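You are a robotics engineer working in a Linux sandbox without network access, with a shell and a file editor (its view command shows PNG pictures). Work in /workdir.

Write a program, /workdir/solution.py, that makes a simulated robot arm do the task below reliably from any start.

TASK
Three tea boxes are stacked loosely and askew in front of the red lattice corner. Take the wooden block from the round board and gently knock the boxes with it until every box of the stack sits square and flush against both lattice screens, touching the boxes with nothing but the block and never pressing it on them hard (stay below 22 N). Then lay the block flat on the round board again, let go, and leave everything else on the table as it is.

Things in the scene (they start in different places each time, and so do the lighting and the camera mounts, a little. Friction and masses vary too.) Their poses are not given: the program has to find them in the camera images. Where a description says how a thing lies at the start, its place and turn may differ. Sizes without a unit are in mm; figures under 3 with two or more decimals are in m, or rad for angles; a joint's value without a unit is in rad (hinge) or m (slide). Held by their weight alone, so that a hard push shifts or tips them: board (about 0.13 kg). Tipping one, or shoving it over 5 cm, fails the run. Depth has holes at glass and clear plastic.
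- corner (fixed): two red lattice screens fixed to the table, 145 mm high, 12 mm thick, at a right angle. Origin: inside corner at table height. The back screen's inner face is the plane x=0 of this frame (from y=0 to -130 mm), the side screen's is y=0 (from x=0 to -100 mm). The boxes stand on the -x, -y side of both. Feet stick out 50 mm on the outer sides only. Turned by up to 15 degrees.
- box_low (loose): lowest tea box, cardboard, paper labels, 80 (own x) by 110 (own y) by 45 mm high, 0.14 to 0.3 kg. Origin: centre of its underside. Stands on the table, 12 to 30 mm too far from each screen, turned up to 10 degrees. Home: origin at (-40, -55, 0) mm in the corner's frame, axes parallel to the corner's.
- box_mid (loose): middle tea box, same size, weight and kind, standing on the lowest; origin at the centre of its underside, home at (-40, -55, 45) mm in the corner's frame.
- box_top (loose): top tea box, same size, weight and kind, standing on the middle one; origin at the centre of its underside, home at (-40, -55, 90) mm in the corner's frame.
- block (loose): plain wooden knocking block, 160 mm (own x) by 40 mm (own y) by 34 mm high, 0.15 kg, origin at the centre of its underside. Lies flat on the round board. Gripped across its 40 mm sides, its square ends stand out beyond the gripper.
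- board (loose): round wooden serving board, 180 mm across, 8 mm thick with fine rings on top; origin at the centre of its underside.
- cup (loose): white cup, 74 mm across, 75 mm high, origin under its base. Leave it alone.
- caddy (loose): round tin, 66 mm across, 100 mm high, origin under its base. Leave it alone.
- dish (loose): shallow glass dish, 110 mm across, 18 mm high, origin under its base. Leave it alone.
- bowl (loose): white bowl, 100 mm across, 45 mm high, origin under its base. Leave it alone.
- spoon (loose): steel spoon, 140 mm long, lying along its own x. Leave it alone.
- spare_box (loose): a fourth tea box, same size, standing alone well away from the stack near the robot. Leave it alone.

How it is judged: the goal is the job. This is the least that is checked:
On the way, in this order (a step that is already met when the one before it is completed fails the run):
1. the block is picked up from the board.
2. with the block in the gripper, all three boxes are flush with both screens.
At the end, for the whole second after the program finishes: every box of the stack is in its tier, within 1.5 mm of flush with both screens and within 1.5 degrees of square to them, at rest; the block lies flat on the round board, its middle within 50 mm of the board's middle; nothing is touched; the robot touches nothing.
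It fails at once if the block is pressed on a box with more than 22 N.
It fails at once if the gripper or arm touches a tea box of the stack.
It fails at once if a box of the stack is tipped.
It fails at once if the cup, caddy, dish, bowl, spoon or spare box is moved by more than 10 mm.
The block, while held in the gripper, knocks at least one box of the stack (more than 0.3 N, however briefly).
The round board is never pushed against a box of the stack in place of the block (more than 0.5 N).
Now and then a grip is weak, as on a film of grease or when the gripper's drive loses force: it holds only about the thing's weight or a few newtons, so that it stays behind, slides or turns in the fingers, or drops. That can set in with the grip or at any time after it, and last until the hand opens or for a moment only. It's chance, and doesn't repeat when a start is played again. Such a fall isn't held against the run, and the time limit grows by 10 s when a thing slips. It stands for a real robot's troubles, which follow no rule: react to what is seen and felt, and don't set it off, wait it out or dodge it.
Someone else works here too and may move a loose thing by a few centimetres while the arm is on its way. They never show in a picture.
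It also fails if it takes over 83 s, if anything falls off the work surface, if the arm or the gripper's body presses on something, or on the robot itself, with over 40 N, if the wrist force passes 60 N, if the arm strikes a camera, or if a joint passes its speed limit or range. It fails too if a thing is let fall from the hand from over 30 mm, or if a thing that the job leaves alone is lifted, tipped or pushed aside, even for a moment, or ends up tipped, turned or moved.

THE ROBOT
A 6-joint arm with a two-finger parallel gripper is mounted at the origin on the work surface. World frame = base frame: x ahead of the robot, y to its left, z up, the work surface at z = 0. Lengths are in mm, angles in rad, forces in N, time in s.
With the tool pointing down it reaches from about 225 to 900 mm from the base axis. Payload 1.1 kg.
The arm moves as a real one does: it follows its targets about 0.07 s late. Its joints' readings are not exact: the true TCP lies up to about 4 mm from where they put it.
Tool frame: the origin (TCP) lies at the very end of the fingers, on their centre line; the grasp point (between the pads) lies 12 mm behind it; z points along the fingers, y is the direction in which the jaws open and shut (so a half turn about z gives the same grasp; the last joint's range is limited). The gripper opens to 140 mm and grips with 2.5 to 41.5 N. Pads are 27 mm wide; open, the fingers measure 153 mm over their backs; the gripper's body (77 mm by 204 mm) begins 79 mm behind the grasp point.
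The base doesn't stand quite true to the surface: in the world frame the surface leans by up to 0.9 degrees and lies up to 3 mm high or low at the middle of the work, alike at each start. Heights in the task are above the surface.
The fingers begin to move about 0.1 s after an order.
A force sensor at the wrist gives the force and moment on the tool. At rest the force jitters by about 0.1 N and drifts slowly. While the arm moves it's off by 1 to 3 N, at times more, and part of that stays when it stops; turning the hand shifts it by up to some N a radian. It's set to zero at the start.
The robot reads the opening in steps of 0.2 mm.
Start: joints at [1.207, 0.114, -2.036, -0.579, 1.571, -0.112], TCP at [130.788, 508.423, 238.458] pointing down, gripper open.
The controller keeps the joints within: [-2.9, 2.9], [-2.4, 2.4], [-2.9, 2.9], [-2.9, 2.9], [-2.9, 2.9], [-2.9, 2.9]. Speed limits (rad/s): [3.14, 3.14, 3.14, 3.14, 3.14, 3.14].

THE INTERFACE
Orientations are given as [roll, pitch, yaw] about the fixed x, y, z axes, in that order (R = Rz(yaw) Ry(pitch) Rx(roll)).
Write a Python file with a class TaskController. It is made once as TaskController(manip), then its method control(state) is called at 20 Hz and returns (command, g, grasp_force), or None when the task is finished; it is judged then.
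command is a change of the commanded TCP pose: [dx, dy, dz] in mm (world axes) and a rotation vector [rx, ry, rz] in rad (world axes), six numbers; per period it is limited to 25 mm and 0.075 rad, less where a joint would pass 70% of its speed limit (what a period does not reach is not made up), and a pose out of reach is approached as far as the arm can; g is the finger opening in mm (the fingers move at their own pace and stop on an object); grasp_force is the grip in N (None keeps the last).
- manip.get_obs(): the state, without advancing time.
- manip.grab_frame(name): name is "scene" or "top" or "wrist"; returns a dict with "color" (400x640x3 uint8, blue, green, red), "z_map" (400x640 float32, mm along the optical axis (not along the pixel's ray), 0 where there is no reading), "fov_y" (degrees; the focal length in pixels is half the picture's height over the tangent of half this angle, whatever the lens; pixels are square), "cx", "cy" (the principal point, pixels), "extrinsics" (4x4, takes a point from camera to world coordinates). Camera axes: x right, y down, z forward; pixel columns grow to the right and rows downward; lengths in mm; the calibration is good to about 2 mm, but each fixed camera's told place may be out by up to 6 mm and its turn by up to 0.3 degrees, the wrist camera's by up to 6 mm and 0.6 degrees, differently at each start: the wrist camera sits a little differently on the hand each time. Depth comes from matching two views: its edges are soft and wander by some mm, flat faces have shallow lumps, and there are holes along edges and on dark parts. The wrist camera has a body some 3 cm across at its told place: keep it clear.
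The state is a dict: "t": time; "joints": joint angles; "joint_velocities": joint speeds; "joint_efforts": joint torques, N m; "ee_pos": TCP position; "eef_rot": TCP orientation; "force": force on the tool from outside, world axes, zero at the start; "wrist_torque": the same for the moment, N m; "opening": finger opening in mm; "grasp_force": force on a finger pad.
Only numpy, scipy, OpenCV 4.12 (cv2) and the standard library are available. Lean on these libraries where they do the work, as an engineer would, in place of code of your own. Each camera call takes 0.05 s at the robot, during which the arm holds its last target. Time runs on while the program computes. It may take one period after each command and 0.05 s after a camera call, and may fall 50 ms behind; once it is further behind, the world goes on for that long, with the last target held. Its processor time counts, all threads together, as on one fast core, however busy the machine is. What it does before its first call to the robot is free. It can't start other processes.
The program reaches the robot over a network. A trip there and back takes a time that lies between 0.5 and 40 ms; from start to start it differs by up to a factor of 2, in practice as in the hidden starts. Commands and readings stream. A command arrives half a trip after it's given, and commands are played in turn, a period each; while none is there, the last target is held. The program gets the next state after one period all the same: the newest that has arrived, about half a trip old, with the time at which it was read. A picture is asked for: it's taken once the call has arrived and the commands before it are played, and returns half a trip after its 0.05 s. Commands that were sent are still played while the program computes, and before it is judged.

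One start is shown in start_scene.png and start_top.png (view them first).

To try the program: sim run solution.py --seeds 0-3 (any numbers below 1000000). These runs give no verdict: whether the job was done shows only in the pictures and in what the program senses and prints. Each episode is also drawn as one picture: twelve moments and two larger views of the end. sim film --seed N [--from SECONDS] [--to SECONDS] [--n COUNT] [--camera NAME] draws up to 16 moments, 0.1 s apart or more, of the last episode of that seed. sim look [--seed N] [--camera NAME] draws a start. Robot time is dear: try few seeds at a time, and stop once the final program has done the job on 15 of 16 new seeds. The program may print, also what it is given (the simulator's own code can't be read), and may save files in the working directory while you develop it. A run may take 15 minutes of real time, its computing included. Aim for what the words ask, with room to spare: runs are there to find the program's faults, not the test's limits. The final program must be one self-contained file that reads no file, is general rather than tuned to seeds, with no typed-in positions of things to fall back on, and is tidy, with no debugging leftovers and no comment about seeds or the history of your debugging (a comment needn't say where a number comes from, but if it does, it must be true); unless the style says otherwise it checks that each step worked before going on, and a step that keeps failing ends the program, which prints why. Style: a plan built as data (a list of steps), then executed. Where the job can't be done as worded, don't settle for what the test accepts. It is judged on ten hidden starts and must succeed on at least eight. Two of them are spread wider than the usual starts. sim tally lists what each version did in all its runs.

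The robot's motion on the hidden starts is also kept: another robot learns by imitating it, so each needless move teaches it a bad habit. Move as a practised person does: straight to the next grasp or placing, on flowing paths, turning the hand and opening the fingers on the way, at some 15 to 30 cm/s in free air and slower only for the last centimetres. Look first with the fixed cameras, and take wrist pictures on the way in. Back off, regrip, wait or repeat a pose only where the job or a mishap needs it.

View /workdir/start_scene.png

View /workdir/start_top.png

```bash
cd /workdir; ls -la; sim --help; sim run --help; sim look --help; sim film --help; nproc; python3 -V
```

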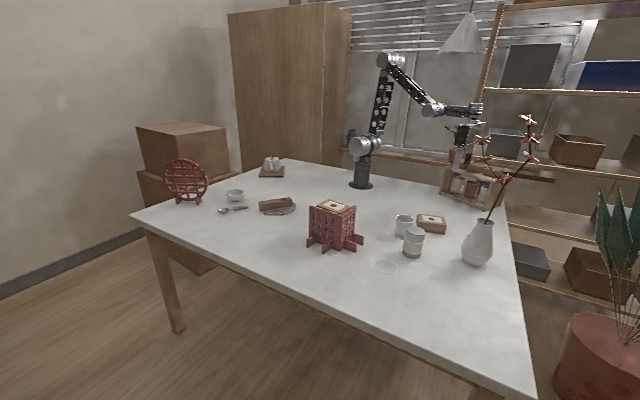

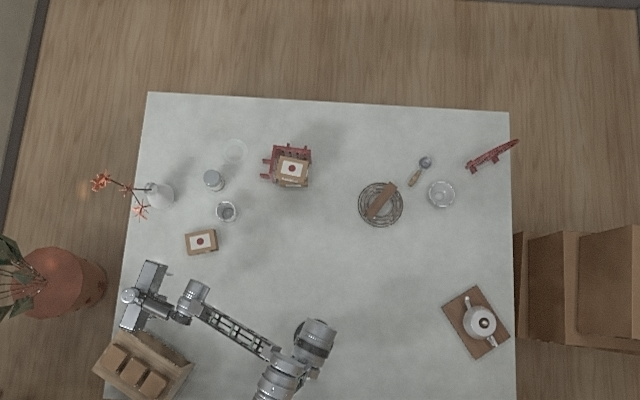

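```text
total 672
drwxr-xr-x  3 agent agent   4096 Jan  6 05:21 .
drwxr-xr-x 23 root  root    4096 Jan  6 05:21 ..
drwxr-xr-x  2 agent agent   4096 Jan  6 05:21 pics
-rw-r--r--  1 agent agent 343981 Jan  1  1970 start_scene.png
-rw-r--r--  1 agent agent 331184 Jan  1  1970 start_top.png
usage: sim [-h] {run,look,film,tally} ...

positional arguments:
  {run,look,film,tally}

options:
  -h, --help            show this help message and exit
usage: sim run [-h] [--seeds SEEDS] [--film] program

positional arguments:
  program

options:
  -h, --help     show this help message and exit
  --seeds SEEDS
  --film
usage: sim look [-h] [--seed SEED] [--camera CAMERA]

options:
  -h, --help       show this help message and exit
  --seed SEED
  --camera CAMERA
usage: sim film [-h] [--seed SEED] [--from START] [--to STOP] [--n N]
                [--camera CAMERA]

options:
  -h, --help       show this help message and exit
  --seed SEED
  --from START
  --to STOP
  --n N
  --camera CAMERA
4
Python 3.13.15
```

```bash
cd /workdir; mkdir -p d; cat > grab.py <<'E'
import numpy as np, pickle, os, time
class TaskController:
    def __init__(s, m):
        s.m=m
        o=m.get_obs(); print(o)
        d={n:m.grab_frame(n) for n in ("top","scene","wrist")}
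        d['top2']=m.grab_frame('top')
        d['obs']=o
        k=len(os.listdir('/workdir/d'))
        pickle.dump(d,open('/workdir/d/s%d.pkl'%k,'wb'))
        for n in ("top","scene","wrist"): print(n,{a:np.round(b,3) for a,b in d[n].items() if a not in('color','z_map')})
    def control(s,st): return None
E
time sim run grab.py --seeds 0-0; ls d pics; python3 -c "import matplotlib"
```

```text
seed 0: ran (1.51 s)
  peaks (forces smoothed over 0.04 s; joint_speed as a share of its limit): {'wrist_N': 0.02, 'joint_speed': 0.0}
  printed:
    {'t': 0.0, 'joints': array([ 1.20700543,  0.11381484, -2.03572958, -0.57775502,  1.57080685,
           -0.112005  ]), 'joint_velocities': array([ 6.28356988e-04, -5.81865391e-04, -1.56827356e-03, -2.02540917e-03,
           -1.14970062e-03,  3.13648602e-05]), 'joint_efforts': array([-1.04422411e-01, -1.43879765e+01,  1.12252946e+01, -2.17873585e+00,
           -1.27979288e-02,  8.67584997e-03]), 'ee_pos': array([130.70913915, 508.22747843, 238.30668146]), 'eef_rot': array([-3.14147120e+00,  9.85670146e-04,  1.31901049e+00]), 'force': array([0., 0., 0.]), 'wrist_torque': array([-7.57016090e-05, -1.06514582e-03,  6.44317786e-04]), 'grasp_force': 0.0, 'opening': 139.74}
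    top {'fov_y': np.float64(46.33), 'cx': np.float64(321.274), 'cy': np.float64(200.109), 'extrinsics': array([[-1.900000e-02, -9.800000e-01,  1.960000e-01,  1.640940e+02],
           [-1.000000e+00,  1.700000e-02, -1.200000e-02, -7.818000e+00],
           [ 9.000000e-03, -1.960000e-01, -9.810000e-01,  1.796554e+03],
           [ 0.000000e+00,  0.000000e+00,  0.000000e+00,  1.000000e+00]])}
    scene {'fov_y': np.float64(74.0), 'cx': np.float64(316.094), 'cy': np.float64(200.503), 'extrinsics': array([[-4.930000e-01,  3.670000e-01, -7.890000e-01,  1.439958e+03],
           [ 8.700000e-01,  2.120000e-01, -4.450000e-01,  5.205640e+02],
           [ 4.000000e-03, -9.060000e-01, -4.230000e-01,  5.828780e+02],
           [ 0.000000e+00,  0.000000e+00,  0.000000e+00,  1.000000e+00]])}
    wrist {'fov_y': np.float64(57.369), 'cx': np.float64(321.683), 'cy': np.float64(204.357), 'extrinsics': array([[ 9.68000e-01, -2.40000e-01, -6.60000e-02,  1.66209e+02],
           [-2.49000e-01, -9.34000e-01, -2.57000e-01,  5.79764e+02],
           [ 0.00000e+00,  2.65000e-01, -9.64000e-01,  4.09778e+02],
           [ 0.00000e+00,  0.00000e+00,  0.00000e+00,  1.00000e+00]])}
1 run
d:
s0.pkl

pics:

real	0m2.336s
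user	0m0.019s
sys	0m0.008s
Traceback (most recent call last):
  File "<string>", line 1, in <module>
    import matplotlib
ModuleNotFoundError: No module named 'matplotlib'
```

```bash
cd /workdir; sim run grab.py --seeds 1-7 | grep -A0 seed; ls d pics; cat > v.py <<'E'
import pickle,cv2,numpy as np
def cloud(f):
    z=f['z_map'];h,w=z.shape;fl=h/2/np.tan(np.radians(f['fov_y'])/2)
    u,v=np.meshgrid(np.arange(w),np.arange(h))
    p=np.stack([(u-f['cx'])/fl*z,(v-f['cy'])/fl*z,z],-1)
    E=f['extrinsics'];return p@E[:3,:3].T+E[:3,3]
if __name__=='__main__':
  ims=[];hs=[]
  for k in range(8):
    d=pickle.load(open(f'd/s{k}.pkl','rb'));f=d['top']
    print(d['obs']['ee_pos'],f['extrinsics'][:3,3],f['fov_y'],d['scene']['extrinsics'][:3,3])
    ims.append(cv2.resize(f['color'][90:290,140:520],None,fx=2,fy=2,interpolation=cv2.INTER_CUBIC))
    h=cv2.applyColorMap(np.clip(cloud(f)[...,2]*1.5+20,0,255).astype('u1'),cv2.COLORMAP_TURBO);h[f['z_map']==0]=0
    hs.append(cv2.resize(h[90:290,140:520],None,fx=2,fy=2,interpolation=cv2.INTER_NEAREST))
  cv2.imwrite('a.png',np.vstack([np.hstack(ims[i:i+2]) for i in range(0,8,2)]))
  cv2.imwrite('b.png',np.vstack([np.hstack(hs[i:i+2]) for i in range(0,8,2)]))
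E
python3 v.py
```

View /workdir/a.png

View /workdir/b.png

```text
seed 1: ran (1.51 s)
--
seed 2: ran (1.51 s)
--
seed 3: ran (1.51 s)
--
seed 4: ran (1.51 s)
--
seed 5: ran (1.51 s)
--
seed 6: ran (1.51 s)
--
seed 7: ran (1.51 s)
d:
s0.pkl
s1.pkl
s2.pkl
s3.pkl
s4.pkl
s5.pkl
s6.pkl
s7.pkl

pics:
[130.70913915 508.22747843 238.30668146] [ 164.0944073    -7.81777919 1796.55378042] 46.32995132120651 [1439.95824912  520.56409181  582.87767012]
[130.70609373 508.22662809 238.30390841] [ 171.3260029     3.20499276 1823.64295758] 46.32995132120651 [1458.35721485  511.1400794   569.83350908]
[130.70652025 508.22734861 238.30474311] [ 158.28671415   19.99317103 1822.68505563] 46.32995132120651 [1459.11942895  526.56612383  568.38429673]
[130.7069388  508.22664364 238.30417957] [ 147.89591889  -10.08342926 1821.19514619] 46.32995132120651 [1455.9236099   536.21775906  569.22828942]
[130.70749668 508.22699141 238.30440212] [ 146.80446312    2.98222507 1817.67617585] 46.32995132120651 [1442.35957708  498.73758808  544.7096526 ]
[130.70840078 508.22723687 238.30454663] [ 143.43769133   -6.6164983  1801.82867127] 46.32995132120651 [1433.80857763  502.96324865  544.09046648]
[130.70694786 508.22768911 238.30600576] [ 156.66500566   14.72769501 1808.50920388] 46.32995132120651 [1446.14553544  508.20726923  568.81966914]
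[130.70945938 508.2262867  238.30577452] [ 183.85631353  -11.24412128 1810.91987722] 46.32995132120651 [1441.54455966  514.68533389  575.46511778]
```

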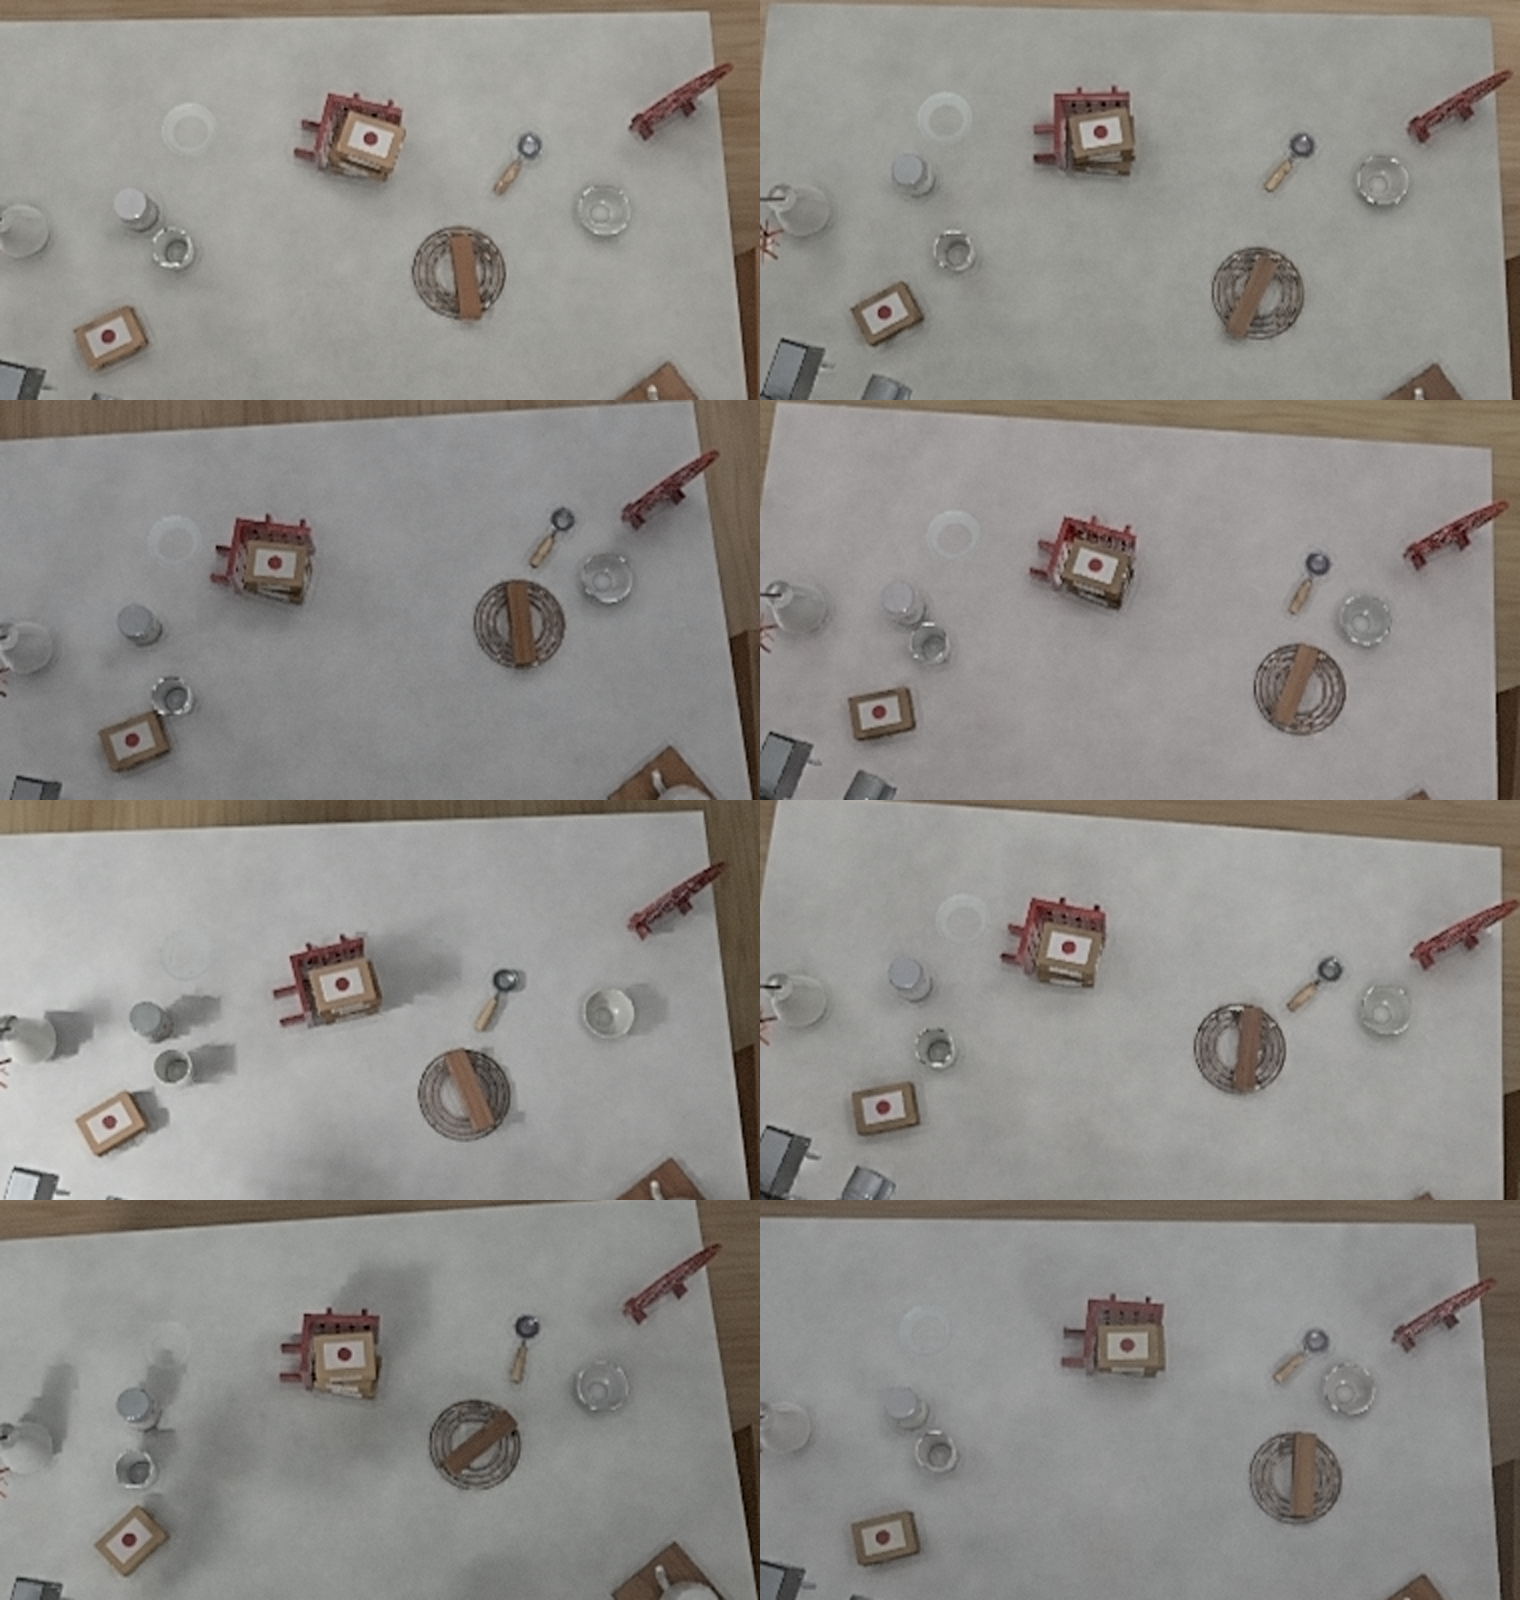

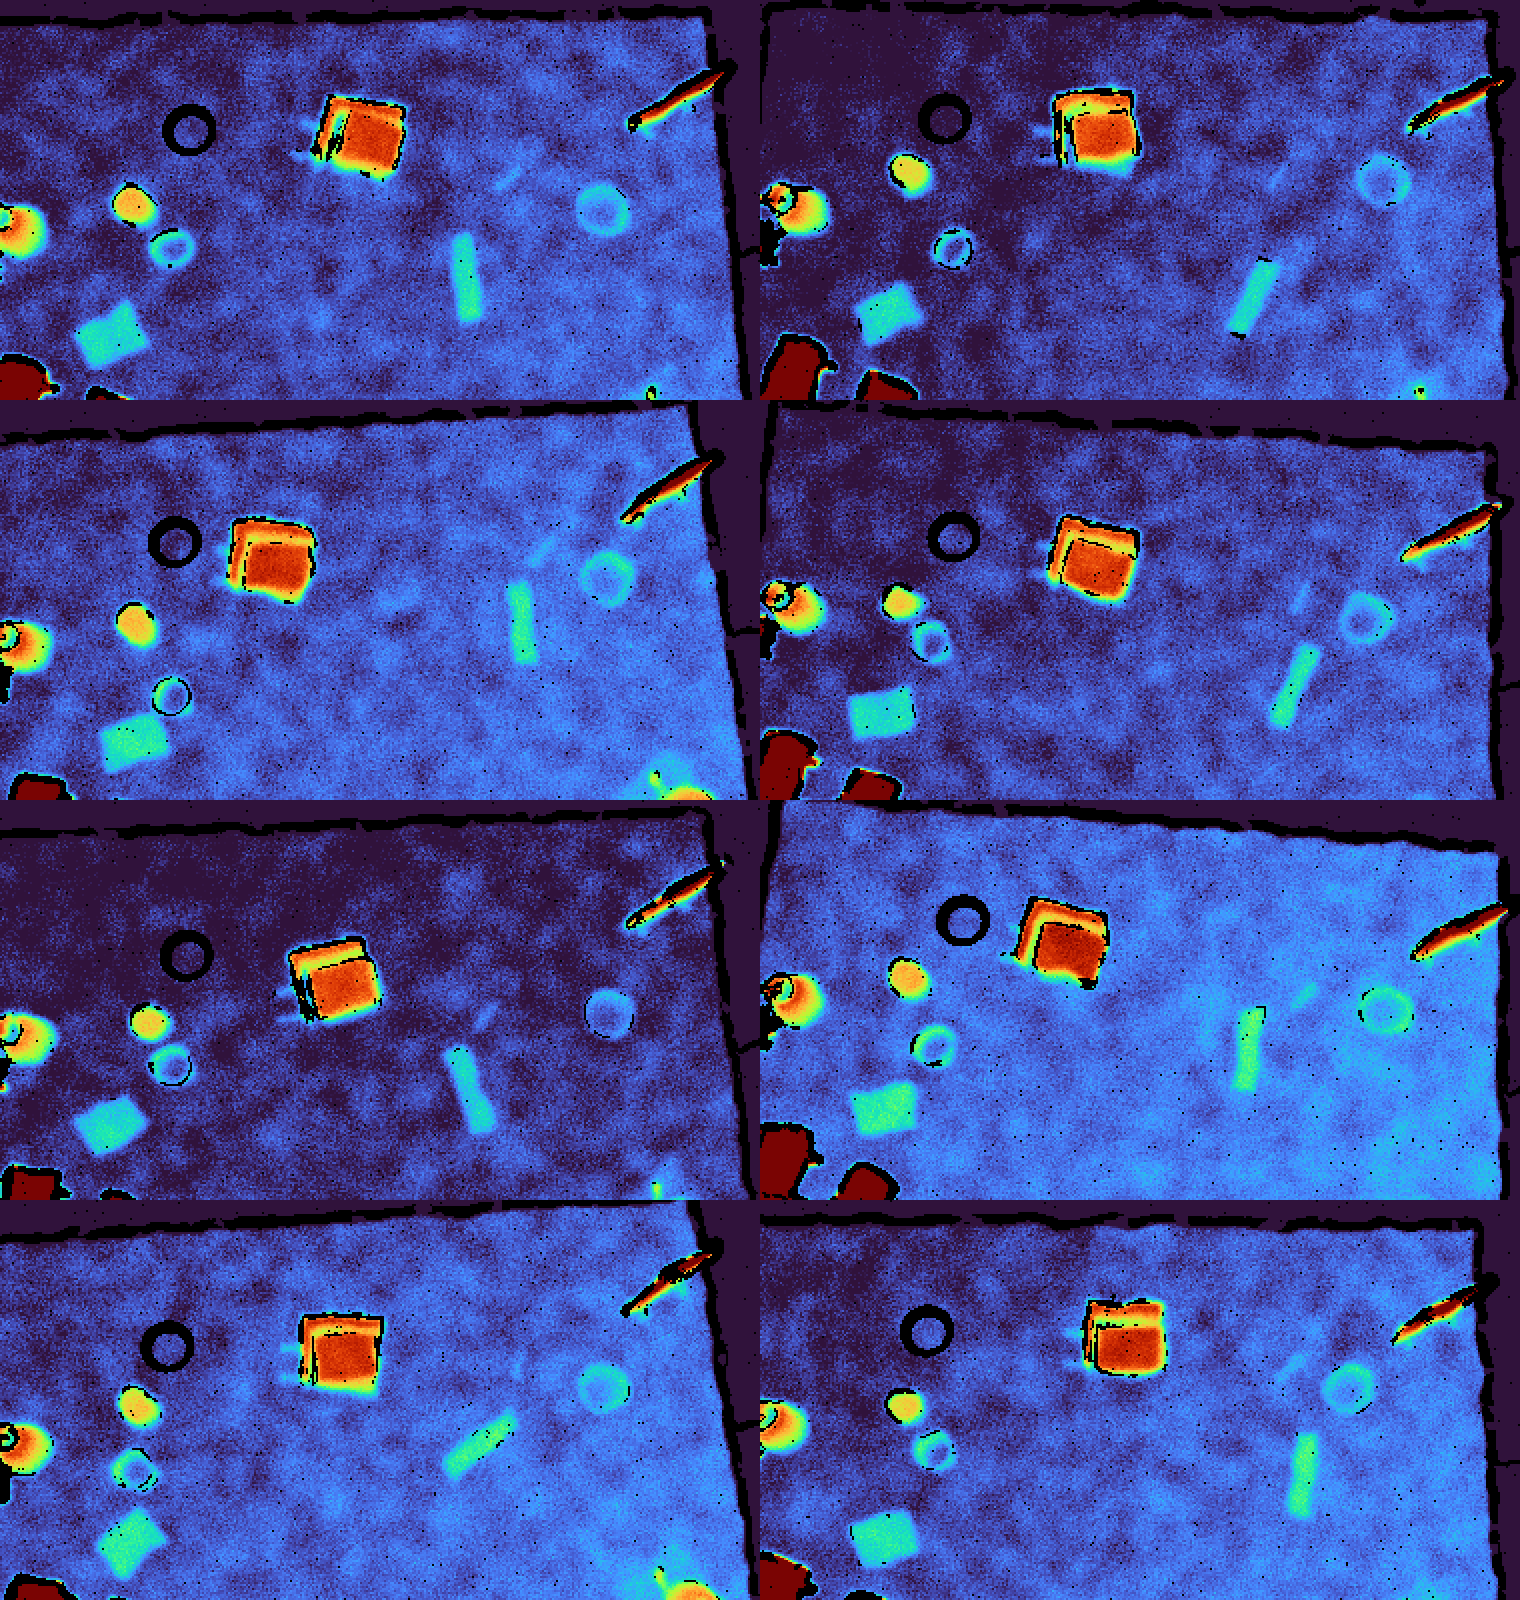

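```bash
cd /workdir; cat > t.py <<'E'
from v import *
for k in range(8):
    d=pickle.load(open(f'd/s{k}.pkl','rb'));f=d['top'];P=cloud(f)
    m=(f['z_map']>0)&(abs(P[...,2])<20)&(P[...,0]>200)&(P[...,0]<800)&(abs(P[...,1])<600)
    p=P[m];A=np.c_[p[:,:2]-[500,0],np.ones(len(p))]
    for i in range(3):
        c=np.linalg.lstsq(A,p[:,2],rcond=None)[0];r=p[:,2]-A@c;g=abs(r)<2.5*r.std();A=A[g];p=p[g]
    H=P[...,2]-(P[...,:2]-[500,0])@c[:2]-c[2]
    print(k,np.round(c,4),r.std())
    hsv=cv2.cvtColor(f['color'],cv2.COLOR_BGR2HSV)
    for lo,hi in((25,60),(110,170)):
      n,l,st,_=cv2.connectedComponentsWithStats(((H>lo)&(H<hi)&(f['z_map']>0)&(P[...,0]>250)&(abs(P[...,1])<450)).astype('u1'))
      for i in range(1,n):
        if st[i,4]>200:
            r=cv2.minAreaRect(P[l==i][:,:2].astype('f4'));print('  ',lo,np.round(r[0]),np.round(r[1]),round(r[2]),np.median(H[l==i]).round(),np.median(hsv[l==i],0))
d=pickle.load(open(f'd/s0.pkl','rb'))
cv2.imwrite('a.png',np.vstack([d['wrist']['color'],cv2.resize(d['scene']['color'][160:260,220:380],None,fx=4,fy=4)]))
E
python3 t.py
```

View /workdir/a.png

```text
0 [-0.008  -0.0096 -0.9425] 5.650545715534457
   25 [467. 336.] [65. 82.] 26 39.0 [ 35.  11. 141.]
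   25 [ 404. -224.] [165.  48.] 5 38.0 [ 12. 101. 122.]
   25 [316. 431.] [95. 76.] 23 40.0 [ 14.  72. 138.]
   110 [672. -29.] [145. 116.] 74 131.0 [ 13.  71. 148.]
1 [-0.0086 -0.0137 -4.6497] 5.764780360797956
   25 [ 356. -262.] [ 46. 155.] 66 37.0 [ 13.  80. 111.]
   25 [315. 433.] [85. 83.] 29 45.0 [ 15.  64. 116.]
   110 [647.  33.] [ 88. 113.] 6 133.0 [ 16.  53. 128.]
2 [-0.0086 -0.0097  3.6286] 5.6220555926755855
   25 [ 500. -337.] [ 45. 161.] 88 38.0 [ 12. 109.  92.]
   25 [325. 409.] [94. 99.] 9 42.0 [ 15.  60. 100.]
   110 [679. 158.] [ 90. 168.] 27 125.0 [  1.  101.   90.5]
   110 [621. 130.] [115.  92.] 82 133.0 [ 15.  62. 109.]
3 [-0.0103 -0.011  -1.7543] 5.698221245176279
   25 [ 411. -348.] [ 44. 166.] 69 39.0 [ 12.  84. 119.]
   25 [311. 413.] [97. 75.] 2 42.0 [ 14.  68. 105.]
   110 [659.  73.] [ 93. 164.] 26 125.0 [  1. 104. 107.]
   110 [596.  45.] [117.  90.] 74 134.0 [ 14.   59.5 116. ]
4 [-1.1200e-02 -4.3000e-03 -7.4692e+00] 5.694851004006264
   25 [439. 363.] [85. 79.] 20 40.0 [ 30.   6. 135.]
   25 [ 374. -215.] [175.  53.] 16 38.0 [ 11.  86. 121.]
   110 [562.  24.] [ 94. 113.] 8 135.0 [ 14.   60.5 144.5]
5 [-4.6000e-03 -9.0000e-03  9.8377e+00] 4.930655160551931
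   25 [ 479. -250.] [ 45. 162.] 89 39.0 [ 11.  80. 105.]
   25 [311. 413.] [97. 79.] 4 41.0 [ 16.  60. 113.]
   110 [678. 143.] [ 88. 168.] 29 124.0 [  1. 106. 113.]
   110 [622. 104.] [118.  91.] 79 132.0 [ 15.  59. 127.]
6 [-0.0111 -0.0104  4.3578] 5.508623657833174
   25 [ 445. -248.] [ 50. 169.] 31 40.0 [12. 90. 80.]
   25 [311. 427.] [ 91. 104.] 37 43.0 [ 15.  58. 124.]
   110 [615.  -3.] [ 88. 109.] 4 131.0 [ 16.  59. 132.]
7 [-0.0115 -0.0146  3.1462] 5.570921440847802
   25 [456. 330.] [73. 77.] 16 39.0 [ 15.   4. 118.]
   25 [ 422. -381.] [ 48. 158.] 83 39.0 [ 13.  77. 111.]
   25 [294. 400.] [87. 98.] 1 42.0 [ 17.  49. 108.]
   110 [644. -42.] [ 82. 115.] 3 135.0 [ 17.  51. 120.]
```

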